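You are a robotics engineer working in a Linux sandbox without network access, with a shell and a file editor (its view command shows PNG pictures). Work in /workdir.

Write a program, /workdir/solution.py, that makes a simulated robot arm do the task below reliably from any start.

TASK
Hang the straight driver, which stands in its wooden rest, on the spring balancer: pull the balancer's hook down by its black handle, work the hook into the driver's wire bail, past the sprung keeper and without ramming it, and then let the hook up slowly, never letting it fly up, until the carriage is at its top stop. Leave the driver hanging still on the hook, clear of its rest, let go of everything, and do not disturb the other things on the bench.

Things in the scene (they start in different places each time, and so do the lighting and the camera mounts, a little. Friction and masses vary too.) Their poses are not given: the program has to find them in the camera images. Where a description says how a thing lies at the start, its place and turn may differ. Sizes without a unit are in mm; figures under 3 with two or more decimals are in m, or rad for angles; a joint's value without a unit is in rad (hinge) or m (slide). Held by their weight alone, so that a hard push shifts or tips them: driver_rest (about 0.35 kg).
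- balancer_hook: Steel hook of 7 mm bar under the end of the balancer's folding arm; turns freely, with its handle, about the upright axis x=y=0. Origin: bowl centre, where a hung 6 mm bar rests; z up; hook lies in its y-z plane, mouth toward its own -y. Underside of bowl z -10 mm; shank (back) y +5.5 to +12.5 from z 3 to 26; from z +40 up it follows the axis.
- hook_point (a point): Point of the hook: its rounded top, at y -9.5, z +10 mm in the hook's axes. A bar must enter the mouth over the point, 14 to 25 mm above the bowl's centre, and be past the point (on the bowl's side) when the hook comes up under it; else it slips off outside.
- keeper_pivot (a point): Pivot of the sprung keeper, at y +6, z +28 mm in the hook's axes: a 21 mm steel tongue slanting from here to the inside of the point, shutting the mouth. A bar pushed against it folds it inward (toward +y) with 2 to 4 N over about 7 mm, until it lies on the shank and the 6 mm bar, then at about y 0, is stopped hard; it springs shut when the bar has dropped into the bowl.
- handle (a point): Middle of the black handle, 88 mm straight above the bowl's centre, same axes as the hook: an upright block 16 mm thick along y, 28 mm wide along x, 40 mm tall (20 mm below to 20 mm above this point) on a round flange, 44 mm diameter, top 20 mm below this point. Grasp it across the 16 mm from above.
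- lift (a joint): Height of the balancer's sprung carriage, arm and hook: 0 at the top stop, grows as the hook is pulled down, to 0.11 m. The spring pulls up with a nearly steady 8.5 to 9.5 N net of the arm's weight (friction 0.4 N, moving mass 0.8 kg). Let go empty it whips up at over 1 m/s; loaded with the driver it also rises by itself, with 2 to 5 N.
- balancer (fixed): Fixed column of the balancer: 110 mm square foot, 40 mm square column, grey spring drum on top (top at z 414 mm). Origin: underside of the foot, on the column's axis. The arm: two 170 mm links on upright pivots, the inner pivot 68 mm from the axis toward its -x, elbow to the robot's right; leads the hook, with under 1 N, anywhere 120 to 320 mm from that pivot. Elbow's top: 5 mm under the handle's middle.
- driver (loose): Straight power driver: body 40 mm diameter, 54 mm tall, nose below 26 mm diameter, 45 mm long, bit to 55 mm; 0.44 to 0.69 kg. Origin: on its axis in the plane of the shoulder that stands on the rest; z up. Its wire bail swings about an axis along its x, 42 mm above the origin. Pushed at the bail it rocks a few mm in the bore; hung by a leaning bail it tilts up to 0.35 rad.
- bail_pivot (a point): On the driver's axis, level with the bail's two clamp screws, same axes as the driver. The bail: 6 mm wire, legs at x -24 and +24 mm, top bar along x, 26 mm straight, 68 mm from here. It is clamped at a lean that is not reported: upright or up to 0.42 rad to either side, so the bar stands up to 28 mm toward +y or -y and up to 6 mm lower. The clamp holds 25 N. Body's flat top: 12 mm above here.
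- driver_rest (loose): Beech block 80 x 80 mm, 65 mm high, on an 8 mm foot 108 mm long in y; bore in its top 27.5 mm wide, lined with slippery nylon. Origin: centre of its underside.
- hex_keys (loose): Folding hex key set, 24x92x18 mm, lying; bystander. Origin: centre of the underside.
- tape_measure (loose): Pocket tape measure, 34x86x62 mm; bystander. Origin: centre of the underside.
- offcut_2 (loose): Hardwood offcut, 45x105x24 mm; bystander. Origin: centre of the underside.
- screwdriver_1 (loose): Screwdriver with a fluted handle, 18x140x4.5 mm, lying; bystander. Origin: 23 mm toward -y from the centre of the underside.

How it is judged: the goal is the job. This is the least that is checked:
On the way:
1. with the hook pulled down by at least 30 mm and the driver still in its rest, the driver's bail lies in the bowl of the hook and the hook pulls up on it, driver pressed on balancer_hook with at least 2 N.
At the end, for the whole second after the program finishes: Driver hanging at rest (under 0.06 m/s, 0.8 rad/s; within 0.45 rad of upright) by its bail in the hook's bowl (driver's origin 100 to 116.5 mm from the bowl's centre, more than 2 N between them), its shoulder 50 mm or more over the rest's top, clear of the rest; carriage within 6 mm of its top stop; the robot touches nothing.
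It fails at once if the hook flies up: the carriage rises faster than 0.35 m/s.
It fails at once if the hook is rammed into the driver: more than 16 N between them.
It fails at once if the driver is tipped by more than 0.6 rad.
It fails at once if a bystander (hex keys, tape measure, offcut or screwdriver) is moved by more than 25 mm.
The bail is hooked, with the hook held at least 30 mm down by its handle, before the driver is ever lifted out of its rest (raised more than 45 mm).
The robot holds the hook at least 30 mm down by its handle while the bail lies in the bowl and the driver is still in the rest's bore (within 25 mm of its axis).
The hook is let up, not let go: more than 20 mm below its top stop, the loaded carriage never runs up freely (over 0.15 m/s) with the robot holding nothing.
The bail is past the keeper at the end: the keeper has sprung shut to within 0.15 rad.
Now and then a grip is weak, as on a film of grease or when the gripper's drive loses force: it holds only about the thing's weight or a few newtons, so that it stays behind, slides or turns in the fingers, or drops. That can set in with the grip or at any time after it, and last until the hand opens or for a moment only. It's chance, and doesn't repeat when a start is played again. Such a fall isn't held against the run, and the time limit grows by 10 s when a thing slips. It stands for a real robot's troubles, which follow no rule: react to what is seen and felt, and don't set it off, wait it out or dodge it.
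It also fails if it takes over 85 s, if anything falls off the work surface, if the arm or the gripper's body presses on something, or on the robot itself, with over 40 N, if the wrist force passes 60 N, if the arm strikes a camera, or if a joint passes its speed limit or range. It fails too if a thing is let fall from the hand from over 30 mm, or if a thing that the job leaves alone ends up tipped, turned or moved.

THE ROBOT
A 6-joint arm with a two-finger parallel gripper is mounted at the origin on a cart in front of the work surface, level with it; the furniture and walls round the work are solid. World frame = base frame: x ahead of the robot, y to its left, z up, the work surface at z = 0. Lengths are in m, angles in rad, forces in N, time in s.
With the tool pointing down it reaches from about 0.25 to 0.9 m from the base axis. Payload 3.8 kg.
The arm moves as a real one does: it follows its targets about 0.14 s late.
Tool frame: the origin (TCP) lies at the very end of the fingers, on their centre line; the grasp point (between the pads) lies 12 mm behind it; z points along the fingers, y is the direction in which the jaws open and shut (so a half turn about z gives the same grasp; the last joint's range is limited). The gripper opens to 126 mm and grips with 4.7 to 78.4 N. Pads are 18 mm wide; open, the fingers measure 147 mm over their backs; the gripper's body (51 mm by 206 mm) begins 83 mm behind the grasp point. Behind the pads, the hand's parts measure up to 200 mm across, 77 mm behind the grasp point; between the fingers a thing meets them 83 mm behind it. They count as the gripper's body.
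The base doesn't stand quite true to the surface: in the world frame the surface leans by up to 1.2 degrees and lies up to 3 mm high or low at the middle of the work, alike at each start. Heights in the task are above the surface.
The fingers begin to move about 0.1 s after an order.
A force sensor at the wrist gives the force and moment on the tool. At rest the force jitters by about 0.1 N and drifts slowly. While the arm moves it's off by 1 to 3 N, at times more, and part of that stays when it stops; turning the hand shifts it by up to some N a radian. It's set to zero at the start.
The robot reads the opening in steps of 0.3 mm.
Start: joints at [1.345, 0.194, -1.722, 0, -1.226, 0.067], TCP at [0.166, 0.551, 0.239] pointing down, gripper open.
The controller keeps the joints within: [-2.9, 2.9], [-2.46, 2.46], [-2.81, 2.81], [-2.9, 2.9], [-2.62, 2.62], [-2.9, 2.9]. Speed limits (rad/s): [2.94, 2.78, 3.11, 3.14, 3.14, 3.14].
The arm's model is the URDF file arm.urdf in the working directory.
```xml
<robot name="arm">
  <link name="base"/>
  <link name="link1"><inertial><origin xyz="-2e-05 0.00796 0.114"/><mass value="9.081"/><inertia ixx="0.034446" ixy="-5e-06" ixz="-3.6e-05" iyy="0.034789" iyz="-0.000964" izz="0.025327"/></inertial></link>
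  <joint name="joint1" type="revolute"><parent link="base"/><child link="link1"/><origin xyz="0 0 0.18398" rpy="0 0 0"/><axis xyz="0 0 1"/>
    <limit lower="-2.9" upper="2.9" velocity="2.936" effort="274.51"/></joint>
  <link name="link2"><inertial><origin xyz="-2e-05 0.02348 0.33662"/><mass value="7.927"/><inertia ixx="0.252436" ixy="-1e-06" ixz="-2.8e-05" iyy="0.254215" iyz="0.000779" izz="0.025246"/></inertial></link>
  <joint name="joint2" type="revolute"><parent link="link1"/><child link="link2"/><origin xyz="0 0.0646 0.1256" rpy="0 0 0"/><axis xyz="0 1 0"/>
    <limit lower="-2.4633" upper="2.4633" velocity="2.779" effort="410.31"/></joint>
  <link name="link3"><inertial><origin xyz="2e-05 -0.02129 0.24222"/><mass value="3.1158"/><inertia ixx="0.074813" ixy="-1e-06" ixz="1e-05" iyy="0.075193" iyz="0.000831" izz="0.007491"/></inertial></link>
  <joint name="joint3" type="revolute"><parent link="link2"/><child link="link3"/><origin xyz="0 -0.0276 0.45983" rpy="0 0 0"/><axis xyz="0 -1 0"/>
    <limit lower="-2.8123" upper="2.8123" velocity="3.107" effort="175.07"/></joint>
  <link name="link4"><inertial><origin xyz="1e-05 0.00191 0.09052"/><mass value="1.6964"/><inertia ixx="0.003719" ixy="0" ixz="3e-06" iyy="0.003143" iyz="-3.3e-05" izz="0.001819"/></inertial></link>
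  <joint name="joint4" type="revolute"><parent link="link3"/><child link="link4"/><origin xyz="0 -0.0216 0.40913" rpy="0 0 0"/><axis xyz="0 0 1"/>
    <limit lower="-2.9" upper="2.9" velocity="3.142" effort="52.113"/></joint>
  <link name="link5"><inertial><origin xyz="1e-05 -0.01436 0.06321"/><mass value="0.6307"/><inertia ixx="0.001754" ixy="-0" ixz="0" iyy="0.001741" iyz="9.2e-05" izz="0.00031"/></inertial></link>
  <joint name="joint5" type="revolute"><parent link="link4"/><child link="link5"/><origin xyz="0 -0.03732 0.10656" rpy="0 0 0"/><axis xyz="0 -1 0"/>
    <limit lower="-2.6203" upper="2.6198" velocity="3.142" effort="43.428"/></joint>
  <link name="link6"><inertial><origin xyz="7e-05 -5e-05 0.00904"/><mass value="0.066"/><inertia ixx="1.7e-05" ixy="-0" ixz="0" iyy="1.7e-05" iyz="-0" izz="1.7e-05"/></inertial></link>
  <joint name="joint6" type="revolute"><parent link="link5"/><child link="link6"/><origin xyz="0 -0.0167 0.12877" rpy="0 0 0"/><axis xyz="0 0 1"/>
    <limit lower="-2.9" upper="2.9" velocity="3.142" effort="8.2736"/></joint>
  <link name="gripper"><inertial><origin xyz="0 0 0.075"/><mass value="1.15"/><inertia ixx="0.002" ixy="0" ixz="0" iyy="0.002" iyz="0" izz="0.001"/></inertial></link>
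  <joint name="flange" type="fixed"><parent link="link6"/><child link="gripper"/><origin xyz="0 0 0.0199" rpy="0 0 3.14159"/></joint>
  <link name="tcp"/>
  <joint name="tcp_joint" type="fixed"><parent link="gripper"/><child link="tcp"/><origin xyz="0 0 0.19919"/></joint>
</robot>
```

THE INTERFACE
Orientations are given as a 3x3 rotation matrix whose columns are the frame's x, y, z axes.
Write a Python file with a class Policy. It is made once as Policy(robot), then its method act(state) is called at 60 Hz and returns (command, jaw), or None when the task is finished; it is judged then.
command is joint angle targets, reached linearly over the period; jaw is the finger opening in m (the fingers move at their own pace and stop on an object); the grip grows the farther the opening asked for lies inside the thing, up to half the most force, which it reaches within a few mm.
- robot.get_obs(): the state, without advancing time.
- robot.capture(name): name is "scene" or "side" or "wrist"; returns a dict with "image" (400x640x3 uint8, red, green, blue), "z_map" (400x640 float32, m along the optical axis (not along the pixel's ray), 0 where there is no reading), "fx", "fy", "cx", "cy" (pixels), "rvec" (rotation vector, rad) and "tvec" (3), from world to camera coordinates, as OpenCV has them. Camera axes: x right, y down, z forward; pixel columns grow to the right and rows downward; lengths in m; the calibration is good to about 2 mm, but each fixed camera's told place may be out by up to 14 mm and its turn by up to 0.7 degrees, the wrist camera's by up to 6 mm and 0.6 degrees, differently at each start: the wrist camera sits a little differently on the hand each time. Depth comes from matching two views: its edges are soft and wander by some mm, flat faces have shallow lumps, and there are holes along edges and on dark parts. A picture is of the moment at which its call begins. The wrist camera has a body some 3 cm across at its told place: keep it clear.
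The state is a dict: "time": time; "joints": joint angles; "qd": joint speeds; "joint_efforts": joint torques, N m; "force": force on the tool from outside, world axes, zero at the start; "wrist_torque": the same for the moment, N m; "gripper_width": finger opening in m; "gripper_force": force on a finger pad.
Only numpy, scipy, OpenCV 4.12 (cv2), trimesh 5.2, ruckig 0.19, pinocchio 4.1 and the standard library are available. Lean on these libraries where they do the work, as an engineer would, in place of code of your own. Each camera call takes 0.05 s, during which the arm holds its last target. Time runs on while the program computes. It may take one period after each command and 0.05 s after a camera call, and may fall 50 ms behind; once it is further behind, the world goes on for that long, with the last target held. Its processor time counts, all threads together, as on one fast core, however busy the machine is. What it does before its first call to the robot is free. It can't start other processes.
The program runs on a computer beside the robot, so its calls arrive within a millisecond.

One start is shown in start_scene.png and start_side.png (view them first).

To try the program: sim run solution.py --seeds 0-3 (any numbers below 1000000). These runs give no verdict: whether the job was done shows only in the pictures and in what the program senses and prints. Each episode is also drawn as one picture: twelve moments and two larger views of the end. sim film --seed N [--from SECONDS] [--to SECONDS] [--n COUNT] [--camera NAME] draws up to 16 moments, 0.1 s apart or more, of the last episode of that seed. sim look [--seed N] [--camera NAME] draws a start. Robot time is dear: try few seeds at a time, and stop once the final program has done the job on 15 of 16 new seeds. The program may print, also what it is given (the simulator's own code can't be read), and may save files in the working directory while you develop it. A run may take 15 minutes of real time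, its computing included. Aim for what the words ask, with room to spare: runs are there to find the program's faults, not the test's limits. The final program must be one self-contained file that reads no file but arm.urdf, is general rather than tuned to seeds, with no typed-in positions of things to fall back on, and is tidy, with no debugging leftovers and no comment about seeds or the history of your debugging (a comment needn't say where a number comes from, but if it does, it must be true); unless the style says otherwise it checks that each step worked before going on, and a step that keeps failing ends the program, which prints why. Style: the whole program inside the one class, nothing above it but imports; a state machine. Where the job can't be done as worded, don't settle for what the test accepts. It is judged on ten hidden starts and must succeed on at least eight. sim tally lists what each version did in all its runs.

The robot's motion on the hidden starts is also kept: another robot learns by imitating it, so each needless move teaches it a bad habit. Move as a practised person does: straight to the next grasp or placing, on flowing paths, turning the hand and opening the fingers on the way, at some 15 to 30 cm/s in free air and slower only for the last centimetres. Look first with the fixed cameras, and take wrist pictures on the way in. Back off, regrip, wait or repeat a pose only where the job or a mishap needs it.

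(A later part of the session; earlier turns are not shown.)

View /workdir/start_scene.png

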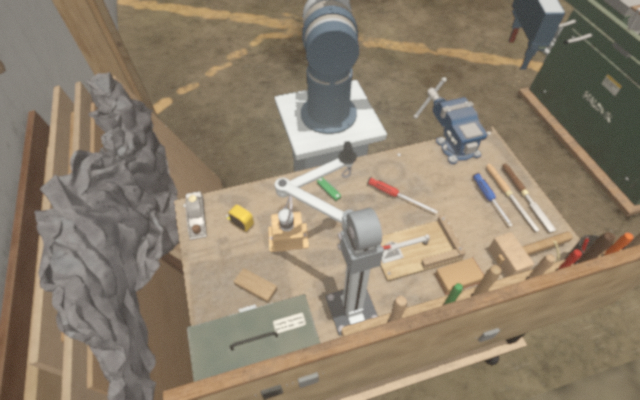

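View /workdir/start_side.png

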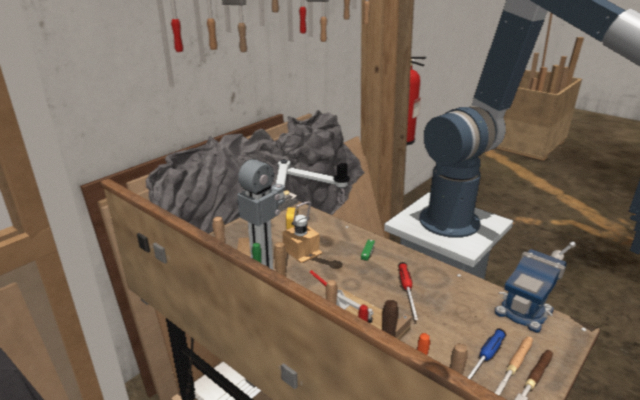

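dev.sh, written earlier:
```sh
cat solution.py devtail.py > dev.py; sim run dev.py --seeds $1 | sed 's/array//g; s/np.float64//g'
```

```bash
cd /workdir && cat -n solution.py | sed -n 1,330p
```

```bash
cd /workdir && cat -n solution.py | sed -n 330,700p
```

```bash
cd /workdir && cat devtail.py dev.sh util.py plot.py; ls; sim tally | tail -30
```

```text
     1	import cv2
     2	import numpy as np
     3	import pinocchio as pin
     4	import ruckig
     5	from scipy import ndimage
     6	from scipy.interpolate import BPoly
     7	from scipy.optimize import least_squares
     8	from scipy.spatial.transform import Rotation
     9	
    10	
    11	class Policy:
    12	    """Hangs the driver on the spring balancer.
    13	
    14	    A state machine: survey, reach, grasp, carry, hook_in, seat, lift, release, inspect, with
    15	    back_out and give_up for mishaps. Each state is a generator that yields once per control
    16	    period and returns the next state.
    17	
    18	    Places are in the bench frame (the world frame, turned level with the bench). A pose is
    19	    (x, y, z, yaw) of the fingertips, pointing down, with the jaws closing across the yaw direction;
    20	    the hook is held with its mouth to the hand's right. The fingertips bear on the handle's flange,
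    21	    so the spring cannot pull the handle through a weak grip.
    22	    """
    23	
    24	    PERIOD = 1 / 60
    25	    TRIES = 3
    26	
    27	    # Joint servos.
    28	    ARM_LAG = 0.14
    29	    FRICTION = 0.004         # rad of target error that it takes to overcome a joint's friction
    30	    SERVO_RATE = 4.0         # 1/s, of the servos' integral action, which stops while the hand is loaded
    31	
    32	    # Balancer.
    33	    DRUM_TOP = 0.414
    34	    PIVOT_OFFSET = 0.068
    35	    LINK = 0.170
    36	    LONGEST_REACH = 0.329    # the elbow's stop
    37	    SHOULDER_STOP = 2.2      # rad, of the inner link, to the robot's right
    38	    FLANGE = 0.068           # its top, over the centre of the hook's bowl
    39	    HANDLE_HEIGHT = 0.040
    40	    HANDLE_WIDTH = 0.028
    41	    HANDLE_THICKNESS = 0.016
    42	
    43	    # Driver; heights are over its shoulder, which stands on the rest's top.
    44	    REST_TOP = 0.065
    45	    BODY_HEIGHT = 0.054
    46	    BODY_RADIUS = 0.020
    47	    MASS_CENTRE = 0.018
    48	    NOSE = 0.045
    49	    BIT = 0.055
    50	    NOSE_PLAY = 0.0015       # in the bore
    51	    BAIL_PIVOT = 0.042
    52	    BAIL_LENGTH = 0.068
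    53	    BAIL_HALF_WIDTH = 0.024
    54	    BAIL_CORNER = 0.011
    55	    MAX_LEAN = 0.42
    56	
    57	    # Hand.
    58	    PAD_HALF_WIDTH = 0.009
    59	    JAW_CLEAR = 0.040
    60	    JAW_NEAR = 0.023
    61	    JAW_GRIP = 0.008
    62	    GIVE_WAY = 4.5           # N; more side force than this comes from a stop of the balancer's arm
    63	
    64	    # Where the bail's bar is, seen from the hook.
    65	    STANDOFF = 0.030         # ahead of the hook's axis, before going in
    66	    ENTRY_HEIGHT = 0.019     # over the bowl's centre, going in
    67	    OVERTRAVEL = 0.001       # behind the hook's axis, to make up for the driver's rocking
    68	    MAX_SLIDE = 0.016        # off the bar's middle, where the balancer's arm reaches no farther
    69	
    70	    def __init__(self, robot):
    71	        self.robot = robot
    72	        self.model = pin.buildModelFromUrdf("arm.urdf")
    73	        self.data = self.model.createData()
    74	        self.tcp = self.model.getFrameId("tcp")
    75	
    76	        self.obs = None
    77	        self.forces = []                  # wrist force history, bench axes
    78	        self.pose = self.joints = self.jaw = None   # what is being asked for
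    79	        self.sent = []                    # (time, joints) of the recent targets, before trimming
    80	        self.trim = np.zeros(6)
    81	        self.friction = np.zeros(6)       # share of each joint's friction that is met, -1 to 1
    82	        self.pitch = self.wanted_pitch = 0.0   # the hand leans back to keep its camera off the drum
    83	        self.slide = 0.0                  # given way along the hand's x axis, at a stop of the balancer's arm
    84	        self.gripping = False
    85	        self.speed = 0.0                  # along the path, handed from one move to the next
    86	        self.left = 0.0                   # of the present move
    87	
    88	        self.level = np.eye(3)            # bench axes in the world frame
    89	        self.camera_shift = np.zeros(3)   # wrist camera's mounting error, in its own axes
    90	        self.outward = 0.0                # yaw from the base to the balancer's column
    91	        self.balancer = None              # x, y of the arm's inner pivot from the driver, and its yaw
    92	        self.handle = None                # pose of the flange's top, at the top stop
    93	        self.handle_seen = False
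    94	        self.hook_views = []
    95	        self.grip = np.zeros(3)           # flange's top, seen from the fingertips
    96	        self.top = None                   # fingertip height at the top stop
    97	        self.pull = None                  # upward wrist force with the empty hook
    98	        self.shoulder = None              # driver's origin, standing in the rest
    99	        self.driver_views = []
   100	        self.bail = None                  # its yaw and lean
   101	
   102	        self.failures = {}
   103	        self.state = self.survey()
   104	
   105	    def act(self, state):
   106	        self.obs = state
   107	        self.forces.append(state["force"] @ self.level)
   108	        if self.joints is None:
   109	            self.joints, self.jaw = np.array(state["joints"]), state["gripper_width"]
   110	        held = self.joints
   111	        while self.state is not None:
   112	            try:
   113	                next(self.state)
   114	                return self.trimmed(held), self.jaw
   115	            except StopIteration as finished:
   116	                self.state = finished.value() if finished.value else None
   117	        return None
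   118	
   119	    # ------------------------------------------------------------------ states
   120	
   121	    def survey(self):
   122	        """Find the bench, the handle and the driver with the fixed cameras."""
   123	        views = [self.bench_view(self.robot.capture(name)) for name in ("scene", "side")]
   124	        slope_x, slope_y, bench = np.mean([plane for _, plane in views], axis=0)
   125	        self.level = Rotation.from_rotvec([slope_y, -slope_x, 0]).as_matrix()
   126	        self.pose = self.hand_pose(self.joints)
   127	        sightings = []
   128	        for points, _ in views:
   129	            balancer = self.find_balancer(points)
   130	            if balancer:
   131	                sightings.append((*self.find_driver(points, balancer[0]), *balancer))
   132	        if not any(score > 0.06 for score, *_ in sightings):
   133	            return self.retry("the balancer and the driver are not in the pictures", self.survey)
   134	        _, driver, column, yaw, handle_top = max(sightings, key=lambda sighting: sighting[0])
   135	        self.outward = np.arctan2(column[1], column[0])
   136	        self.balancer = column - self.PIVOT_OFFSET * self.turn(yaw)[:2, 0] - driver, yaw
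   137	        self.wanted_pitch = np.interp(np.linalg.norm(column - driver), [0.15, 0.19], [0.15, 0])
   138	        self.handle = np.r_[handle_top + [0, 0, bench - self.HANDLE_HEIGHT], self.outward]
   139	        self.shoulder = np.r_[driver, bench + self.REST_TOP]
   140	        self.calibrate_wrist()
   141	        yield
   142	        return self.reach
   143	
   144	    def reach(self):
   145	        """Sweep over to the handle, looking at it on the way, and come down astride it."""
   146	        self.jaw, self.handle_seen, self.hook_views = self.JAW_CLEAR, False, []
   147	        goal = lambda: self.handle + [0, 0, 0.009, 0]
   148	        start, end = self.pose, goal()
   149	        over = end + [0, 0, min(0.14, 0.07 + np.linalg.norm((end - start)[:2]) / 2), 0]
   150	        rise = start + (over - start) * [0.35, 0.35, 0, 0.7]
   151	        rise[2] = max(start[2], end[2] + 0.08)
   152	        blind = yield from self.move([rise, over, end], 0.30, 0.03, goal, self.look_at_handle, (0.26, 0.18, 0.10),
   153	                                     until=lambda: not self.handle_seen and self.left < 0.085)
   154	        if blind:
   155	            yield from self.move([self.handle + [0, 0, 0.14, 0]], 0.15)
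   156	            return self.retry("the wrist camera did not find the handle", self.reach)
   157	        if self.shortfall() > self.MAX_SLIDE + 0.010:
   158	            print("Giving up: the balancer's arm cannot bring the hook to where the driver stands")
   159	            return self.give_up
   160	        return self.grasp
   161	
   162	    def grasp(self):
   163	        """Feel for the flange with the fingertips, then close on the handle."""
   164	        self.jaw, no_load = self.JAW_NEAR, self.force(0.4)[2]
   165	        touched = yield from self.move([self.handle - [0, 0, 0.016, 0]], 0.03,
   166	                                       until=lambda: self.force(0.03)[2] > no_load + 5)
   167	        self.top = self.hand_pose(self.obs["joints"])[2]
   168	        if touched and abs(self.top - self.handle[2]) < 0.012:
   169	            self.jaw = self.JAW_GRIP
   170	            closed = lambda: self.holding() and self.obs["gripper_force"] > 0.5
   171	            self.gripping = yield from self.wait(1.0, until=closed)
   172	            if self.gripping:
   173	                self.grip = np.zeros(3)
   174	                return self.carry
   175	        yield from self.let_go()
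   176	        return self.retry("the fingers did not close on the handle", self.reach)
   177	
   178	    def carry(self):
   179	        """Pull the hook down and lead it to face the bail, looking at the bail on the way."""
   180	        start, end = self.pose, self.standoff()
   181	        ahead = self.STANDOFF + ((start - end)[:3] @ self.turn(end[3]))[1]
   182	        lead = self.standoff(np.clip(0.7 * ahead, 0.045, 0.06))
   183	        if ahead > 0.035:
   184	            controls = [start + (lead - start) * [0.4, 0.4, 0.7, 0.6], lead, end]
   185	        else:
   186	            over = np.r_[lead[:2], self.top - 0.003, lead[3]]
   187	            controls = [over, over, lead, end]
   188	        speed = np.interp(self.shortfall(), [-0.018, -0.003], [0.18, 0.07])
   189	        slipped = lambda: not self.holding() or abs(self.grip[0]) > 0.008
   190	        yield from self.move(controls, speed, 0.035, self.standoff, self.look_at_bail, (0.13, 0.07, 0.025),
   191	                             until=lambda: slipped() or self.at_stop())
   192	        if slipped():
   193	            yield from self.let_go()
   194	            return self.retry("the handle slipped in the fingers", self.reach)
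   195	        if self.at_stop():
   196	            print("Giving up: the balancer's arm is at its stop short of the driver")
   197	            return self.give_up
   198	        if self.bail is None:
   199	            yield from self.move([self.shifted([-0.04, 0, 0])], 0.15)
   200	            self.look_at_bail()
   201	            return self.retry("the bail is not in view", self.carry)
   202	        return self.hook_in
   203	
   204	    def hook_in(self):
   205	        """Slide the hook's point under the bar until the bar has folded the keeper."""
   206	        began = len(self.forces)
   207	        forward = -self.turn(self.bail[0])[:, 1]
   208	        blocked = lambda: self.at_stop() or (self.force(0.15) @ forward < -6 and not self.slide)
   209	        yield from self.move([self.at_bar(-self.OVERTRAVEL, self.ENTRY_HEIGHT)], 0.035, until=blocked)
   210	        self.pull = np.median(self.forces[began:], axis=0)[2]
   211	        if self.left > 0.003:
   212	            return self.retry("the hook was stopped before the keeper had folded", self.back_out)
   213	        return self.seat
   214	
   215	    def seat(self):
   216	        """Let the hook up under the bar; the driver's weight must come on as the bowl reaches it."""
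   217	        contact, trace = self.at_bar(0, 0)[2], []
   218	
   219	        def record():
   220	            trace.append((self.hand_pose(self.obs["joints"])[2] - contact, self.forces[-1][2]))
   221	            return sum(rise > 0.005 for rise, _ in trace) >= 8
   222	
   223	        yield from self.move(self.way_up(0.024), 0.04, 0.04, until=record, carry_on=True)
   224	        rise, force = np.array(trace).T
   225	        step = np.median(force[rise < max(-0.005, rise[0] + 0.001)]) - np.median(force[-8:])
   226	        if step < 2:
   227	            yield from self.wait(0.5)
   228	            if not self.loaded():
   229	                return self.retry("the hook came up empty", self.back_out)
   230	        return self.lift
   231	
   232	    def lift(self):
   233	        """Let the hook up slowly, with the driver on it, to just under the top stop."""
   234	        yield from self.move(self.way_up(self.top - 0.003 - self.at_bar(0, 0)[2]), 0.04, 0.035,
   235	                             until=lambda: self.side_force() > 25)
   236	        if not (yield from self.wait(0.5, until=self.loaded)):
   237	            return self.retry("the driver came off the hook", self.back_out)
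   238	        return self.release
   239	
   240	    def release(self):
   241	        """Leave the hook at its top stop."""
   242	        yield from self.let_go()
   243	        return self.inspect
   244	
   245	    def inspect(self):
   246	        """See that the driver hangs from the hook at its top stop, and wait out any swing."""
   247	        places, deadline = [], self.obs["time"] + 30
   248	        while self.obs["time"] < deadline:
   249	            yield from self.wait(0.1)
   250	            picture, _ = self.wrist_picture()
   251	            points = self.points_about(picture, self.shoulder + [0, 0, 0.08], 0.06)
   252	            body = self.near(points, self.shoulder, 0.05, self.BODY_HEIGHT - 0.01, self.BODY_HEIGHT + 0.085)
   253	            if len(body) < 50:
   254	                return self.retry("the driver is not in view", self.inspect)
   255	            top = self.densest(body)
   256	            raised = top - self.shoulder[2] - self.BODY_HEIGHT
   257	            if raised < 0.01:
   258	                self.driver_views, self.bail = [], None
   259	                return self.retry("the driver is still in its rest", self.reach)
   260	            if not self.BIT - 0.003 < raised < self.BIT + 0.013:
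   261	                return self.retry(f"the driver hangs wrongly, {raised * 1000:.0f} mm over its rest", None)
   262	            if len(self.near(points, self.shoulder, 0.04, -0.004, 0.004)) < 50:
   263	                return self.retry("the rest is not in its place", None)
   264	            places.append(body[abs(body[:, 2] - top) < 0.008, :2].mean(axis=0))
   265	            if len(places) >= 3 and np.linalg.norm(np.ptp(places[-3:], axis=0)) < 0.002:  # over half a swing
   266	                print(f"Done: the driver hangs still, its shoulder {raised * 1000:.0f} mm over the rest")
   267	                return None
   268	        print("Giving up: the driver keeps swinging")
   269	        return None
   270	
   271	    def back_out(self):
   272	        """Draw the hook straight back from the bail and look afresh."""
   273	        yield from self.move([self.shifted([0, 0.05, 0])], 0.06)
   274	        self.driver_views, self.bail = [], None
   275	        self.look_at_bail()
   276	        return self.carry
   277	
   278	    def give_up(self):
   279	        """Let the hook up before ending, so that it does not fly."""
   280	        if self.side_force() > 8:
   281	            yield from self.move([self.pose + np.r_[0.0004 * self.force(0.05)[:2], 0, 0]], 0.08)
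   282	        yield from self.let_go()
   283	        return None
   284	
   285	    def retry(self, reason, state):
   286	        """The state to try again from, or give_up once the same step has failed too often."""
   287	        self.failures[reason] = self.failures.get(reason, 0) + 1
   288	        if state and self.failures[reason] < self.TRIES:
   289	            print("Trying again:", reason)
   290	            return state
   291	        print("Giving up:", reason)
   292	        return self.give_up if self.gripping else None
   293	
   294	    def let_go(self):
   295	        """Loosen the jaws, let the flange follow the fingertips to the top stop, and draw up and away."""
   296	        if self.gripping:
   297	            if self.pose[2] < self.top - 0.005:
   298	                yield from self.move([np.r_[self.pose[:2], self.top - 0.003, self.pose[3]]], 0.05, 0.035)
   299	            self.pose, self.slide = self.shifted([self.slide, 0, 0]), 0.0
   300	            self.handle = self.shifted([self.grip[0], 0, self.handle[2] - self.pose[2]])
   301	        self.jaw, self.gripping = self.JAW_NEAR, False
   302	        yield from self.move([self.shifted([0, 0, 0.009])], 0.035, 0.035)
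   303	        yield from self.wait(1.0, until=lambda: not self.holding())
   304	        self.jaw = self.JAW_CLEAR
   305	        yield from self.move([self.shifted(step) for step in ([0, 0, 0.05], [0, 0, 0.08], [0, 0.06, 0.08])], 0.20)
   306	
   307	    # ------------------------------------------------------------------ places
   308	
   309	    def shifted(self, step):
   310	        """The present pose, moved by a step along the hand's own x, its left and up."""
   311	        return self.pose + np.r_[self.turn(self.pose[3]) @ step, 0]
   312	
   313	    def at_bar(self, ahead, above):
   314	        """Hand pose with the standing driver's bar this far ahead of the hook's axis and above its bowl."""
   315	        yaw, lean = self.bail
   316	        bar = np.array([0, np.sin(lean), np.cos(lean)]) * self.BAIL_LENGTH + [0, 0, self.BAIL_PIVOT]
   317	        flange = bar + [0, ahead, self.FLANGE - above]
   318	        return np.r_[self.shoulder + self.turn(yaw) @ (flange - self.grip), yaw]
   319	
   320	    def way_up(self, end):
   321	        """Hand poses from the present height until the driver is raised by end.
   322	
   323	        A driver tilts when hung by a leaning bail. The hook is led across as fast as the nose's play
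   324	        in the bore lets it, so that the nose neither pushes the rest along nor swings out of it.
   325	        """
   326	        yaw, lean = self.bail
   327	        bar_out, bar_up = self.BAIL_LENGTH * np.sin(lean), self.BAIL_PIVOT + self.BAIL_LENGTH * np.cos(lean)
   328	        hanging_tilt = abs(np.arctan2(bar_out, bar_up - self.MASS_CENTRE))
   329	        poses = []
   330	        for raised in np.linspace(self.pose[2] - self.at_bar(0, 0)[2], end, 60)[1:]:
```

```text
   330	        for raised in np.linspace(self.pose[2] - self.at_bar(0, 0)[2], end, 60)[1:]:
   331	            carried = np.clip(raised / 0.005, 0, 1)
   332	            in_bore = max(self.NOSE - raised, 0)
   333	            tilt = carried * min(hanging_tilt, 0.8 * self.NOSE_PLAY / (in_bore + 0.004), 0.25)
   334	            across = -np.sign(lean) * tilt * (bar_up + self.NOSE) * self.turn(yaw)[:, 1]
   335	            poses.append(self.at_bar((carried - 1) * self.OVERTRAVEL, -raised) + np.r_[across, 0])
   336	        return poses
   337	
   338	    def standoff(self, ahead=STANDOFF):
   339	        """Hand pose facing the bail; until that has been seen, one that is clear of any bail."""
   340	        if self.bail is not None:
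   341	            return self.at_bar(ahead, self.ENTRY_HEIGHT)
   342	        height = self.BAIL_PIVOT + self.BAIL_LENGTH + self.FLANGE - self.ENTRY_HEIGHT
   343	        offset = [0, ahead + 2 * self.BODY_RADIUS, height]
   344	        return np.r_[self.shoulder + self.turn(self.outward) @ offset, self.outward]
   345	
   346	    def shortfall(self):
   347	        """Roughly how far the bail's bar lies beyond the stops of the balancer's arm; negative if within."""
   348	        pivot, yaw = self.balancer
   349	        elbow = pivot - self.LINK * self.turn(yaw + self.SHOULDER_STOP)[:2, 0]
   350	        if self.bail is None:
   351	            bars = np.outer([-1, 1], self.turn(self.outward)[:2, 1]) * self.BAIL_LENGTH * np.sin(self.MAX_LEAN)
   352	        else:
   353	            bars = [self.turn(self.bail[0])[:2, 1] * self.BAIL_LENGTH * np.sin(self.bail[1])]
   354	        return min(max(np.linalg.norm(bar - pivot) - self.LONGEST_REACH, self.LINK - np.linalg.norm(bar - elbow))
   355	                   for bar in bars)
   356	
   357	    @staticmethod
   358	    def nearest(yaw, reference):
   359	        """Of yaw and its half turns, the one nearest to reference."""
   360	        return reference + (yaw - reference + np.pi / 2) % np.pi - np.pi / 2
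   361	
   362	    @staticmethod
   363	    def turn(yaw):
   364	        return pin.utils.rotate("z", float(yaw))
   365	
   366	    # ------------------------------------------------------------------ motion
   367	
   368	    def placement(self, joints):
   369	        pin.framesForwardKinematics(self.model, self.data, np.asarray(joints))
   370	        return self.data.oMf[self.tcp].copy()
   371	
   372	    def hand_pose(self, joints):
   373	        hand = self.placement(joints)
   374	        x_axis = hand.rotation[:, 0] @ self.level
   375	        return np.r_[hand.translation @ self.level, np.arctan2(x_axis[1], x_axis[0])]
   376	
   377	    def command(self, pose):
   378	        """Set the joint targets for a pose close to the last one, giving way to a stop along the hand's x axis."""
   379	        axes = self.turn(pose[3])
   380	        if self.gripping:
   381	            push = self.force(0.05) @ axes[:, 0]
   382	            giving = np.clip(0.004 * (push - np.clip(push, -self.GIVE_WAY, self.GIVE_WAY)), -0.06, 0.06)
   383	            self.slide = np.clip(self.slide + giving * self.PERIOD, -self.MAX_SLIDE, self.MAX_SLIDE)
   384	        self.pitch += np.clip(self.wanted_pitch - self.pitch, -0.001, 0.001)
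   385	        rotation = axes @ pin.utils.rotate("y", float(-self.pitch)) @ np.diag([1.0, -1, -1])
   386	        target = pin.SE3(self.level @ rotation, self.level @ (pose[:3] + self.slide * axes[:, 0]))
   387	        for _ in range(3):
   388	            error = pin.log6(self.placement(self.joints).actInv(target)).vector
   389	            jacobian = pin.computeFrameJacobian(self.model, self.data, self.joints, self.tcp)
   390	            self.joints = self.joints + np.linalg.solve(jacobian, error)
   391	        self.pose = pose
   392	
   393	    def trimmed(self, held):
   394	        """The joint targets, trimmed for friction: a step when a joint reverses, and integral action
   395	        of our own while the hand's load has stopped that of the servos."""
   396	        now = self.obs["time"]
   397	        self.sent = self.sent[-40:] + [(now + 0.001, held), (now + self.PERIOD, self.joints)]
   398	        times, targets = zip(*self.sent)
   399	        due = np.array([np.interp(now - self.ARM_LAG, times, joint) for joint in np.transpose(targets)])
   400	        pulled = self.gripping and self.force(0.05)[2] > 5
   401	        error = 0.75 * (due - self.obs["joints"]) if self.side_force() < self.GIVE_WAY else 0
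   402	        friction = np.clip(self.friction + (self.joints - held) / 0.0004, -1, 1)
   403	        self.trim += self.FRICTION * (friction - self.friction)
   404	        self.trim += self.SERVO_RATE * self.PERIOD * (error if pulled else -self.trim)
   405	        self.trim, self.friction = np.clip(self.trim, -0.015, 0.015), friction
   406	        return self.joints + self.trim
   407	
   408	    @staticmethod
   409	    def profile(start, goal, goal_speed, speed, acceleration, braking, jerk):
   410	        """Jerk-limited motion from start = (position, velocity, acceleration) to goal."""
   411	        request, motion = ruckig.InputParameter(len(goal)), ruckig.Trajectory(len(goal))
   412	        request.current_position, request.current_velocity, request.current_acceleration = start
   413	        request.target_position, request.target_velocity = goal, goal_speed
   414	        request.max_velocity, request.max_jerk = speed, jerk
   415	        request.max_acceleration, request.min_acceleration = acceleration, [-b for b in braking]
   416	        request.synchronization = ruckig.Synchronization.No
   417	        ruckig.Ruckig(len(goal)).calculate(request, motion)
   418	        return motion
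   419	
   420	    def move(self, controls, speed, end_speed=0.0, goal=None, look=None, looks=(), until=None, carry_on=False):
   421	        """Follow the Bezier curve from the present pose through the given control poses.
   422	
   423	        look() is called at each of the distances in looks before the end, and the curve is then
   424	        eased over to end at goal(). Returns True if until() cut the move short; with carry_on the
   425	        next move then starts at the present speed.
   426	        """
   427	        curve = BPoly(np.array([self.pose, *controls])[:, None], [0, 1])(np.linspace(0, 1, 200))
   428	        along = np.r_[0, np.cumsum(np.linalg.norm(np.diff(curve, axis=0) * [1, 1, 1, 0.08], axis=1))]
   429	        length = along[-1]
   430	        end_speed = min(end_speed, 4 * length)
   431	        progress = self.profile(([0], [min(self.speed, 6 * length)], [0]), [length], [end_speed],
   432	                                [speed], [0.6], [0.3], [2.5])
   433	        still, limits = np.zeros(4), np.outer([0.12, 0.5, 0.5, 6], [1, 1, 1, 10])
   434	        ease = lambda start, offset: self.profile(start, offset, still, *limits)
   435	        easing, eased_at = ease((still, still, still), still), 0.0
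   436	        looks = [d for d in looks if d < length] or list(looks[-1:])
   437	        began = self.obs["time"]
   438	        while True:
   439	            now = self.obs["time"] - began + self.PERIOD
   440	            (done,), (self.speed,), _ = progress.at_time(min(now, progress.duration))
   441	            offset = easing.at_time(min(now - eased_at, easing.duration))
   442	            self.left = length - done
   443	            self.command(np.array([np.interp(done, along, axis) for axis in curve.T]) + offset[0])
   444	            yield
   445	            if until and until():
   446	                self.speed = self.speed if carry_on else 0.0
   447	                return True
   448	            if looks and self.left <= looks[0]:
   449	                looks.pop(0)
   450	                look()
   451	                easing, eased_at = ease(offset, goal() - curve[-1]), self.obs["time"] - began
   452	            elif now >= max(progress.duration, eased_at + easing.duration):
   453	                self.speed = self.speed if now < progress.duration + 0.1 else 0.0
   454	                return False
   455	
   456	    def wait(self, seconds, until=None):
   457	        """Hold still; returns True if until() came true in time."""
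   458	        end = self.obs["time"] + seconds
   459	        while self.obs["time"] < end:
   460	            if until and until():
   461	                return True
   462	            self.speed = 0.0
   463	            yield
   464	        return False
   465	
   466	    # ------------------------------------------------------------------ touch
   467	
   468	    def force(self, seconds):
   469	        """Median wrist force over the last so many seconds."""
   470	        return np.median(self.forces[-round(seconds / self.PERIOD):], axis=0)
   471	
   472	    def side_force(self, seconds=0.08):
   473	        return np.linalg.norm(self.force(seconds)[:2])
   474	
   475	    def at_stop(self):
   476	        """Whether the balancer's arm holds the hand back by more than it can give way."""
   477	        return self.side_force() > 30 or (abs(self.slide) >= self.MAX_SLIDE and self.side_force(0.3) > 13)
   478	
   479	    def holding(self):
   480	        return abs(self.obs["gripper_width"] - self.HANDLE_THICKNESS) < 0.004
   481	
   482	    def loaded(self):
   483	        """Whether the driver's weight has taken its share of the spring's pull off the hand."""
   484	        return self.force(0.25)[2] < self.pull - 2.8
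   485	
   486	    # ------------------------------------------------------------------ fixed cameras
   487	
   488	    @staticmethod
   489	    def cloud(picture, shift=(0, 0, 0), corner=(0, 0), far_corner=(None, None)):
   490	        """World points of a picture's depth readings, between two pixel corners (column, row)."""
   491	        depth = picture["z_map"][corner[1]:far_corner[1], corner[0]:far_corner[0]]
   492	        v, u = np.nonzero(depth)
   493	        z = depth[v, u]
   494	        x, y = (u + corner[0] - picture["cx"]) / picture["fx"], (v + corner[1] - picture["cy"]) / picture["fy"]
   495	        return (np.c_[x * z, y * z, z] + shift - picture["tvec"]) @ Rotation.from_rotvec(picture["rvec"]).as_matrix()
   496	
   497	    def bench_view(self, picture):
   498	        """Points within the arm's reach, with z as height over the bench, and the bench's plane."""
   499	        points = self.cloud(picture)
   500	        points = points[(points[:, 0] > 0.2) & (np.hypot(*points[:, :2].T) < 0.9) & (points[:, 2] > -0.05)]
   501	        low = points[points[:, 2] < 0.04][::5]
   502	        terms = np.c_[low[:, :2], np.ones(len(low))]
   503	        plane = np.array([0, 0, np.median(low[:, 2])])
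   504	        for band in (0.015, 0.008, 0.005, 0.003, 0.003):
   505	            flat = abs(terms @ plane - low[:, 2]) < band
   506	            plane = np.linalg.lstsq(terms[flat], low[flat, 2], rcond=None)[0]
   507	        points[:, 2] -= points[:, :2] @ plane[:2] + plane[2]
   508	        return points, plane
   509	
   510	    @staticmethod
   511	    def cells(points):
   512	        """Indices into a 200 x 400 grid of 5 mm cells that covers the arm's reach."""
   513	        return tuple(np.floor((points[:, :2] + [0, 1]) / 0.005).astype(int).T)
   514	
   515	    def count(self, points):
   516	        grid = np.zeros((200, 400), np.float32)
   517	        np.add.at(grid, self.cells(points), 1)
   518	        return grid
   519	
   520	    def find_balancer(self, points):
   521	        """The column's x, y, by its drum; its yaw, by the carriage's faces; and the handle's top,
   522	        the highest thing on the arm before it."""
   523	        high = points[points[:, 2] > 0.65 * self.DRUM_TOP]
   524	        grid, _ = ndimage.label(ndimage.binary_dilation(self.count(high) >= 2), np.ones((3, 3)))
   525	        labels = grid[self.cells(high)]
   526	        parts = [high[labels == label] for label in np.flatnonzero(np.bincount(labels)[1:] > 100) + 1]
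   527	        for part in parts:
   528	            drum = part[part[:, 2] > self.DRUM_TOP - 0.012]
   529	            if len(drum) < 60 or np.percentile(drum[:, 2], 95) > self.DRUM_TOP + 0.01 or drum.std(0).max() > 0.03:
   530	                continue
   531	            column = np.median(drum[:, :2], axis=0)
   532	            distance = lambda p: np.linalg.norm(p[:, :2] - column, axis=1)
   533	            arm = np.vstack([p for p in parts if p is part or distance(p).max() < 0.42])
   534	            before_column = (distance(arm) > 0.12) & (arm[:, :2] @ column < column @ column)
   535	            arm = arm[before_column & (arm[:, 2] < self.DRUM_TOP - 0.05)]
   536	            if len(arm) > 100:
   537	                top = np.sort(arm[:, 2])[-5]
   538	                carriage = part[(distance(part) < 0.06) & (part[:, 2] < top)]
   539	                flatness = lambda yaw: sum((np.unique(side // 0.002, return_counts=True)[1] ** 2).sum()
   540	                                           for side in (carriage @ self.turn(yaw))[:, :2].T)
   541	                yaw = max(np.arctan2(column[1], column[0]) + np.arange(-0.78, 0.78, 0.02), key=flatness)
   542	                return column, yaw, np.r_[np.median(arm[arm[:, 2] > top - 0.008, :2], axis=0), top]
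   543	        return None
   544	
   545	    def find_driver(self, points, column):
   546	        """Score and x, y of the best match for the driver: a small top, ringed by the top of the rest."""
   547	        points = points[np.linalg.norm(points[:, :2] - column, axis=1) < 0.45]
   548	        layer = lambda height: (self.count(points[abs(points[:, 2] - height) < 0.007]) > 0).astype(np.float32)
   549	        cover = lambda grid, shape: cv2.filter2D(grid, -1, shape.astype(np.float32) / shape.sum())
   550	        radius = 0.005 * np.hypot(*np.mgrid[-9:10, -9:10])
   551	        body, ring = radius <= self.BODY_RADIUS, (radius > 0.027) & (radius <= 0.040)
   552	        top = layer(self.REST_TOP + self.BODY_HEIGHT)
   553	        score = (cover(top, body) - cover(top, ring)) * cover(layer(self.REST_TOP), ring)
   554	        return score.max(), (np.array(np.unravel_index(score.argmax(), score.shape)) + 0.5) * 0.005 - [0, 1]
   555	
   556	    # ------------------------------------------------------------------ wrist camera
   557	
   558	    def calibrate_wrist(self):
   559	        """Measure how far the wrist camera sits off its told place, from the open fingers' faces."""
   560	        hand = self.placement(self.robot.get_obs()["joints"])
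   561	        picture, _ = self.wrist_picture()
   562	        points = (self.cloud(picture) - hand.translation) @ hand.rotation
   563	        points = points[(abs(points[:, 2] + 0.025) < 0.013) & (abs(points[:, 0]) < 0.02)]
   564	        errors = []
   565	        for side in (-1, 1):
   566	            x, y = points[:, 0], side * points[:, 1] - self.obs["gripper_width"] / 2
   567	            x, y = x[abs(y) < 0.02], y[abs(y) < 0.02]
   568	            front = np.median(x[y > np.percentile(y, 10) + 0.003])
   569	            inner = np.median(y[abs(x - front + self.PAD_HALF_WIDTH) < 0.005])
   570	            errors.append([front - self.PAD_HALF_WIDTH, side * inner, 0])
   571	        self.camera_shift = -Rotation.from_rotvec(picture["rvec"]).apply(hand.rotation @ np.mean(errors, axis=0))
   572	
   573	    def wrist_picture(self):
   574	        """A wrist picture and the hand's pose at that moment."""
   575	        hand = self.hand_pose(self.robot.get_obs()["joints"])
   576	        picture = self.robot.capture("wrist")
   577	        self.obs = self.robot.get_obs()
   578	        return picture, hand
   579	
   580	    def points_about(self, picture, centre, radius):
   581	        """Bench-frame points from the part of a wrist picture that shows a ball about centre."""
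   582	        x, y, z = Rotation.from_rotvec(picture["rvec"]).apply(self.level @ centre[:3]) + picture["tvec"]
   583	        pixel = np.array([picture["cx"] + picture["fx"] * x / z, picture["cy"] + picture["fy"] * y / z])
   584	        size = 1.4 * picture["fx"] * radius / z
   585	        corners = np.clip([pixel - size, pixel + size], 0, 10000).astype(int)
   586	        return self.cloud(picture, self.camera_shift, *corners) @ self.level
   587	
   588	    @staticmethod
   589	    def near(points, centre, radius, low, high):
   590	        """The points in an upright cylinder about centre, from low to high above it."""
   591	        points = points[(points[:, 2] > centre[2] + low) & (points[:, 2] < centre[2] + high)]
   592	        return points[np.hypot(*(points[:, :2] - centre[:2]).T) < radius]
   593	
   594	    @staticmethod
   595	    def densest(points):
   596	        """The height of the best-filled thin layer."""
   597	        heights = np.sort(points[:, 2])
   598	        ends = np.searchsorted(heights, heights + 0.003)
   599	        first = np.argmax(ends - np.arange(len(heights)))
   600	        return np.median(heights[first:ends[first]])
   601	
   602	    def look_at_handle(self):
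   603	        """Refine the handle's pose, and take in what shows of the driver."""
   604	        picture, _ = self.wrist_picture()
   605	        points = self.points_about(picture, self.handle, 0.08)
   606	        self.hook_views.append(self.near(points, self.handle, 0.05, -0.08, -0.02))
   607	        handle = self.fit_handle(points, self.handle)
   608	        if handle is not None:
   609	            if self.shank_on_right(handle):
   610	                handle[3] -= np.pi * np.sign(handle[3] - self.outward)
   611	            self.handle, self.handle_seen = handle, True
   612	        self.add_driver_view(self.points_about(picture, self.shoulder + [0, 0, 0.05], 0.08), stride=3)
   613	
   614	    def fit_handle(self, points, guess):
   615	        """Pose of the flange's top, from the outline of the handle's top face."""
   616	        upper = self.near(points, guess, 0.07, self.HANDLE_HEIGHT - 0.02, self.HANDLE_HEIGHT + 0.022)
   617	        if len(upper) < 100:
   618	            return None
   619	        top = self.densest(upper)
   620	        face = upper[abs(upper[:, 2] - top) < 0.003, :2]
   621	        face = face[np.linalg.norm(face - np.median(face, axis=0), axis=1) < 0.021]
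   622	        if len(face) < 60:
   623	            return None
   624	        centre, size, angle = cv2.minAreaRect((face * 1000).astype(np.float32))
   625	        if not (22 < max(size) < 33 and 10 < min(size) < 20):
   626	            return None
   627	        yaw = np.radians(angle + 90 * (size[1] > size[0]))
   628	        return np.r_[np.array(centre) / 1000, top - self.HANDLE_HEIGHT, self.nearest(yaw, guess[3])]
   629	
   630	    def shank_on_right(self, handle):
   631	        """The handle looks the same half a turn round, but the hook's shank stands off its axis."""
   632	        bowl = handle[:3] - [0, 0, self.FLANGE]
   633	        shank = self.near(np.vstack(self.hook_views), bowl, 0.016, 0.015, 0.030)
   634	        return len(shank) >= 30 and np.median((shank - bowl) @ self.turn(handle[3])[:, 1]) < 0
   635	
   636	    def look_at_bail(self):
   637	        """Measure the handle in the fingers and the bail in one picture, so that camera errors cancel."""
   638	        picture, hand = self.wrist_picture()
   639	        local = (self.points_about(picture, hand[:3] + [0, 0, 0.025], 0.03) - hand[:3]) @ self.turn(hand[3])
   640	        local = local[(abs(local[:, 1]) < 0.005) & (abs(local[:, 0]) < 0.03)]
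   641	        front, top = local[abs(local[:, 2] - 0.02) < 0.008], local[abs(local[:, 2] - self.HANDLE_HEIGHT) < 0.01]
   642	        if len(front) > 15 and len(top) > 30:
   643	            corner = np.array([np.median(front[:, 0]), 0, self.densest(top)])
   644	            self.grip = corner - [self.HANDLE_WIDTH / 2, 0, self.HANDLE_HEIGHT]
   645	        points = self.points_about(picture, self.shoulder + [0, 0, 0.05], 0.07)
   646	        on_hook = (np.hypot(*(points[:, :2] - hand[:2]).T) < 0.024) & (points[:, 2] > hand[2] - self.FLANGE - 0.02)
   647	        self.add_driver_view(points[~on_hook], stride=1)
   648	
   649	    def add_driver_view(self, points, stride):
   650	        """Pool the points on the body's top and the bail with those of earlier pictures, and fit them:
   651	        the balancer's arm hides some part in most. Far pictures are thinned by the stride."""
   652	        rest = self.near(points, self.shoulder, 0.04, -0.025, 0.025)
   653	        if len(rest) < 150:
   654	            return
   655	        self.shoulder[2] = self.densest(rest)
   656	        bail_top = self.BAIL_PIVOT + self.BAIL_LENGTH
   657	        upper = self.near(points, self.shoulder, 0.065, self.BODY_HEIGHT - 0.003, bail_top + 0.006)
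   658	        self.driver_views.append(upper[::stride] - [0, 0, self.shoulder[2]])
   659	        self.fit_bail(np.vstack(self.driver_views))
   660	
   661	    def wire_distance(self, points, axis, yaw, lean):
   662	        """Distance of the points (z over the shoulder) from the centre line of the bail's wire."""
   663	        x, y, z = ((points - [*axis, self.BAIL_PIVOT]) @ self.turn(yaw)).T
   664	        up, off = y * np.sin(lean) + z * np.cos(lean), y * np.cos(lean) - z * np.sin(lean)
   665	        a, b = abs(x) - self.BAIL_HALF_WIDTH + self.BAIL_CORNER, up - self.BAIL_LENGTH + self.BAIL_CORNER
   666	        in_plane = np.hypot(np.maximum(a, 0), np.maximum(b, 0)) + np.minimum(np.maximum(a, b), 0) - self.BAIL_CORNER
   667	        return np.hypot(in_plane, off)
   668	
   669	    def fit_bail(self, points):
   670	        """Fit the driver's axis and the bail's yaw and lean to the wire and the body's round top."""
   671	        thin = lambda p, most: p[::len(p) // most + 1]
   672	        disc = points[points[:, 2] < self.BODY_HEIGHT + 0.003]
   673	        if len(disc) < 60:
   674	            return
   675	        if self.bail is None:
   676	            self.shoulder[:2] = np.median(disc[:, :2], axis=0)
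   677	        axis = self.shoulder[:2]
   678	        disc = thin(self.near(disc, [*axis, 0], 0.032, 0, 1), 200)
   679	        wire = thin(self.near(points, [*axis, 0], 0.05, self.BODY_HEIGHT + 0.010, 1), 400)
   680	        if len(wire) < 50 or len(disc) < 50:
   681	            return
   682	        yaws, leans = np.arange(0, np.pi, np.pi / 16), np.linspace(-self.MAX_LEAN, self.MAX_LEAN, 9)
   683	        cost = np.array([np.minimum(self.wire_distance(wire, axis, yaw, leans[:, None]), 0.008).sum(1) for yaw in yaws])
   684	        best_yaw, best_lean = np.unravel_index(cost.argmin(), cost.shape)
   685	
   686	        def residuals(p):
   687	            overhang = np.maximum(np.hypot(*(disc[:, :2] - p[:2]).T) - self.BODY_RADIUS + 0.002, 0)
   688	            return np.r_[self.wire_distance(wire, p[:2], p[2], p[3]) - 0.0015, overhang]
   689	
   690	        fit = least_squares(residuals, [*axis, yaws[best_yaw], leans[best_lean]], loss="cauchy", f_scale=0.002,
   691	                            x_scale=[1, 1, 40, 15], max_nfev=15).x
   692	        axis, yaw = fit[:2], self.nearest(fit[2], self.outward)
   693	        lean = fit[3] * np.cos(yaw - fit[2])
   694	        on_wire = wire[self.wire_distance(wire, axis, yaw, lean) < 0.0045]
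   695	        on_bar = abs((on_wire[:, :2] - axis) @ self.turn(yaw)[:2, 0]) < self.BAIL_HALF_WIDTH - 0.008
   696	        if len(on_wire) > len(wire) / 2 and on_bar.sum() >= 10 and abs(lean) < self.MAX_LEAN + 0.12:
   697	            self.shoulder[:2], self.bail = axis, (yaw, lean)
```

```text


import pickle, time
Base = Policy; VERB=0
class Spy:
    def __init__(s, r): s.r=r; s.pics=[]
    def get_obs(s): return s.r.get_obs()
    def capture(s, n):
        st=s.r.get_obs(); c=s.r.capture(n); c['st']=st; c['name']=n; s.pics.append(c); return c
class Policy(Base):
    def __init__(s, robot):
        s.spy=Spy(robot); super().__init__(s.spy); s.log=[]; s.last=None; np.set_printoptions(precision=4,suppress=True,linewidth=200)
    def act(s, st):
        r=super().act(st)
        name=s.state.__name__ if s.state else 'end'
        if name!=s.last and name not in('survey','reach','inspect','carry','seat','lift','release'): print(f"{st['time']:.2f} {name} F",s.force(.07),'w %.4f slide %.4f'%(st['gripper_width'],s.slide),'' if s.balancer is None or name!='grasp' else 'short %.3f pitch %.2f'%(s.shortfall(),s.pitch)); s.last=name
        s.log.append(dict(st=st,name=name,cmd=None if s.pose is None else s.pose.copy(),pose=s.hand_pose(st['joints']),F=s.forces[-1],bail=s.bail,trim=s.trim,grip=s.grip))
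        if r is None:
            g=[l['st']['gripper_force'] for l in s.log if l['name'] in('carry','hook_in','seat','lift')][12:] or [0]; print('gripforce',np.percentile(g,[0,10,50,100]))
            s.robot.capture('scene'); s.robot.capture('side')
            tag=int(abs(s.spy.pics[0]['tvec'][0])*1e5); print('tag',tag)
            pickle.dump((s.log,s.spy.pics,{**{k:v for k,v in s.__dict__.items() if isinstance(v,(np.ndarray,float,int))},'bail':None if s.bail is None else np.r_[s.shoulder+[0,0,.042]-s.turn(s.bail[0])@s.grip,s.bail]}),open(f'data/run_{tag}.pkl','wb'))
        return r
    def look_at_handle(s):
        t=time.process_time(); super().look_at_handle(); VERB and print('   handle',s.handle,s.shoulder,np.array(s.bail),round(time.process_time()-t,3))
    def look_at_bail(s):
        t=time.process_time(); super().look_at_bail(); s.left<.03 and print('   bail',s.shoulder,np.array(s.bail),'grip',s.grip)
    def shank_on_right(s,h):
        b=h[:3]-[0,0,s.FLANGE]; k=s.near(np.vstack(s.hook_views),b,.016,.015,.03); s.left<.12 and print('   shank',len(k),len(k) and np.median((k-b)@s.turn(h[3])[:,1]).round(4),'yaw %.2f'%h[3])
        return super().shank_on_right(h)
cat solution.py devtail.py > dev.py; sim run dev.py --seeds $1 | sed 's/array//g; s/np.float64//g'
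import numpy as np, pickle, cv2
def cloud(c):
    z=c['z_map']; v,u=np.mgrid[:z.shape[0],:z.shape[1]]
    P=np.stack([(u-c['cx'])/c['fx']*z,(v-c['cy'])/c['fy']*z,z],-1)
    R=cv2.Rodrigues(np.array(c['rvec'],float))[0]
    return (P-c['tvec'])@R, z>0
def campos(c):
    R=cv2.Rodrigues(np.array(c['rvec'],float))[0]; return -R.T@c['tvec'],R
def proj(c,P):
    R=cv2.Rodrigues(np.array(c['rvec'],float))[0]; Q=np.asarray(P)@R.T+c['tvec']
    return np.stack([Q[...,0]/Q[...,2]*c['fx']+c['cx'],Q[...,1]/Q[...,2]*c['fy']+c['cy']],-1)
def hmap(c,lo=0,hi=.45):
    P,m=cloud(c); h=np.clip((P[...,2]-lo)/(hi-lo),0,1)
    im=cv2.applyColorMap((h*255).astype(np.uint8),cv2.COLORMAP_TURBO); im[~m]=0; return im
def save(p,im): cv2.imwrite(p,im)
def bgr(c): return c['image'][...,::-1].copy()
import pinocchio as pin
_m=pin.buildModelFromUrdf('arm.urdf');_D=_m.createData()
def fk(q):
    pin.framesForwardKinematics(_m,_D,np.array(q));return _D.oMf[_m.getFrameId('tcp')].copy()
np.set_printoptions(precision=4,suppress=True,linewidth=200)
def scat(X,Y,xr,yr,size=(600,400),col=(255,255,255),im=None,grid=.01):
    W,H=size
    f=lambda x:(x-xr[0])/(xr[1]-xr[0])*W; g=lambda y:H-(y-yr[0])/(yr[1]-yr[0])*H
    if im is None:
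        im=np.zeros((H,W,3),np.uint8)
        gx,gy=grid if isinstance(grid,tuple) else (grid,grid)
        for x in np.arange(np.ceil(xr[0]/gx),xr[1]/gx)*gx: cv2.line(im,(int(f(x)),0),(int(f(x)),H),(60,60,60)); cv2.putText(im,f'{x:.3g}' if abs(x)>1e-9 else '0',(int(f(x)),H-4),0,.3,(0,255,255))
        for y in np.arange(np.ceil(yr[0]/gy),yr[1]/gy)*gy: cv2.line(im,(0,int(g(y))),(W,int(g(y))),(60,60,60)); cv2.putText(im,f'{y:.3g}' if abs(y)>1e-9 else '0',(0,int(g(y))),0,.3,(0,255,255))
    u=f(np.asarray(X)).astype(int);v=g(np.asarray(Y)).astype(int);s=(u>=0)&(u<W-1)&(v>=0)&(v<H-1)
    col=np.asarray(col); col=col[s] if col.ndim>1 else col
    im[v[s],u[s]]=col; im[v[s]+1,u[s]]=col;im[v[s],u[s]+1]=col
    return im
from util import *
import sys
def panel(tag,t0=None,t1=None):
    log,pics,v=pickle.load(open(f'data/run_{tag}.pkl','rb'))
    log=[l for l in log if l['cmd'] is not None]
    t=np.array([l['st']['time'] for l in log]);F=np.array([l['F'] for l in log]);P=np.array([l['pose'] for l in log])
    b=v.get('bail');yaw=b[3] if b is not None else 0;c,s=np.cos(yaw),np.sin(yaw);R=np.array([[c,-s,0],[s,c,0],[0,0,1]])
    F=F@R; xr=(t0 or 3,t1 or t[-1]); im=None
    tt=np.arange(t[0],t[-1],.002)
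    for i,col in enumerate(((80,80,255),(80,255,80),(255,160,80))): im=scat(tt,np.interp(tt,t,F[:,i]),xr,(-6,13),(1800,380),col,im,(.5,1))
    for i in range(1,len(log)):
        if log[i]['name']!=log[i-1]['name']: cv2.putText(im,'|'+log[i]['name'],(int((t[i]-xr[0])/(xr[1]-xr[0])*1800),15),0,.5,(255,255,255))
    im2=None
    if b is not None:
        bar=b[:3]+R@[0,np.sin(b[4]),np.cos(b[4])]*.068; Q=(P[:,:3]-[0,0,.068]-bar)@R*1000
        for i,col in enumerate(((80,80,255),(80,255,80),(255,160,80))): im2=scat(tt,np.interp(tt,t,Q[:,i]),xr,(-50,70),(1800,240),col,im2,(.5,10))
        im=np.vstack([im,im2])
    return im
def wr(tag,n=4):
    log,pics,v=pickle.load(open(f'data/run_{tag}.pkl','rb'))
    w=[c for c in pics if c['name']=='wrist'][-n:]
    return np.hstack([np.vstack([cv2.resize(f(c)[90:300,220:460],None,fx=2,fy=2,interpolation=cv2.INTER_CUBIC) for f in(bgr,lambda c:hmap(c,0.05,.33))]) for c in w])
if __name__=='__main__':
    save('pics/a.png',np.vstack([panel(t) for t in sys.argv[1:]]))
    save('pics/b.png',np.vstack([wr(t) for t in sys.argv[1:]]))
arm.urdf
coarse.py
data
dev.py
dev.sh
devtail.py
ex1.py
fin.py
grab.py
looks.txt
meas.py
off.py
out.txt
pics
plot.py
reach.py
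rest.py
solution.py
start_scene.png
start_side.png
susp.txt
trk.py
util.py
versions 1-6: 26 runs
version 7, dev.py: 1 runs, on seeds 0; peak wrist force 21 N, highest fall 0 mm, largest shift of a thing to be left alone 0 mm
version 8, grab.py: 14 runs, on seeds 106,109-111,119,123-124,126,132,135,138,141,147,154; peak wrist force 0 N, highest fall 0 mm, largest shift of a thing to be left alone 0 mm
version 9, dev.py: 1 runs, on seeds 0; peak wrist force 10 N, highest fall 0 mm, largest shift of a thing to be left alone 0 mm
version 10, dev.py: 4 runs, on seeds 1,132,147,154; peak wrist force 30 N, highest fall 0 mm, largest shift of a thing to be left alone 0 mm
version 11, dev.py: 8 runs, on seeds 4-10,147; peak wrist force 27 N, highest fall 0 mm, largest shift of a thing to be left alone 0 mm
version 12, dev.py: 4 runs, on seeds 2-3,5,9; peak wrist force 10 N, highest fall 0 mm, largest shift of a thing to be left alone 0 mm
version 13, dev.py: 1 runs, on seeds 7; peak wrist force 11 N, highest fall 0 mm, largest shift of a thing to be left alone 0 mm
version 14, dev.py: 1 runs, on seeds 8; peak wrist force 16 N, highest fall 0 mm, largest shift of a thing to be left alone 0 mm
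version 15, dev.py: 1 runs, on seeds 8; peak wrist force 10 N, highest fall 0 mm, largest shift of a thing to be left alone 0 mm
version 16, dev.py: 6 runs, on seeds 0,135,138,141,146,156; peak wrist force 24 N, highest fall 0 mm, largest shift of a thing to be left alone 0 mm
version 17, dev.py: 2 runs, on seeds 5-6; peak wrist force 10 N, highest fall 0 mm, largest shift of a thing to be left alone 0 mm
version 18, solution.py as it stands: 8 runs, on seeds 2000-2007; peak wrist force 36 N, highest fall 0 mm, largest shift of a thing to be left alone 0 mm
```

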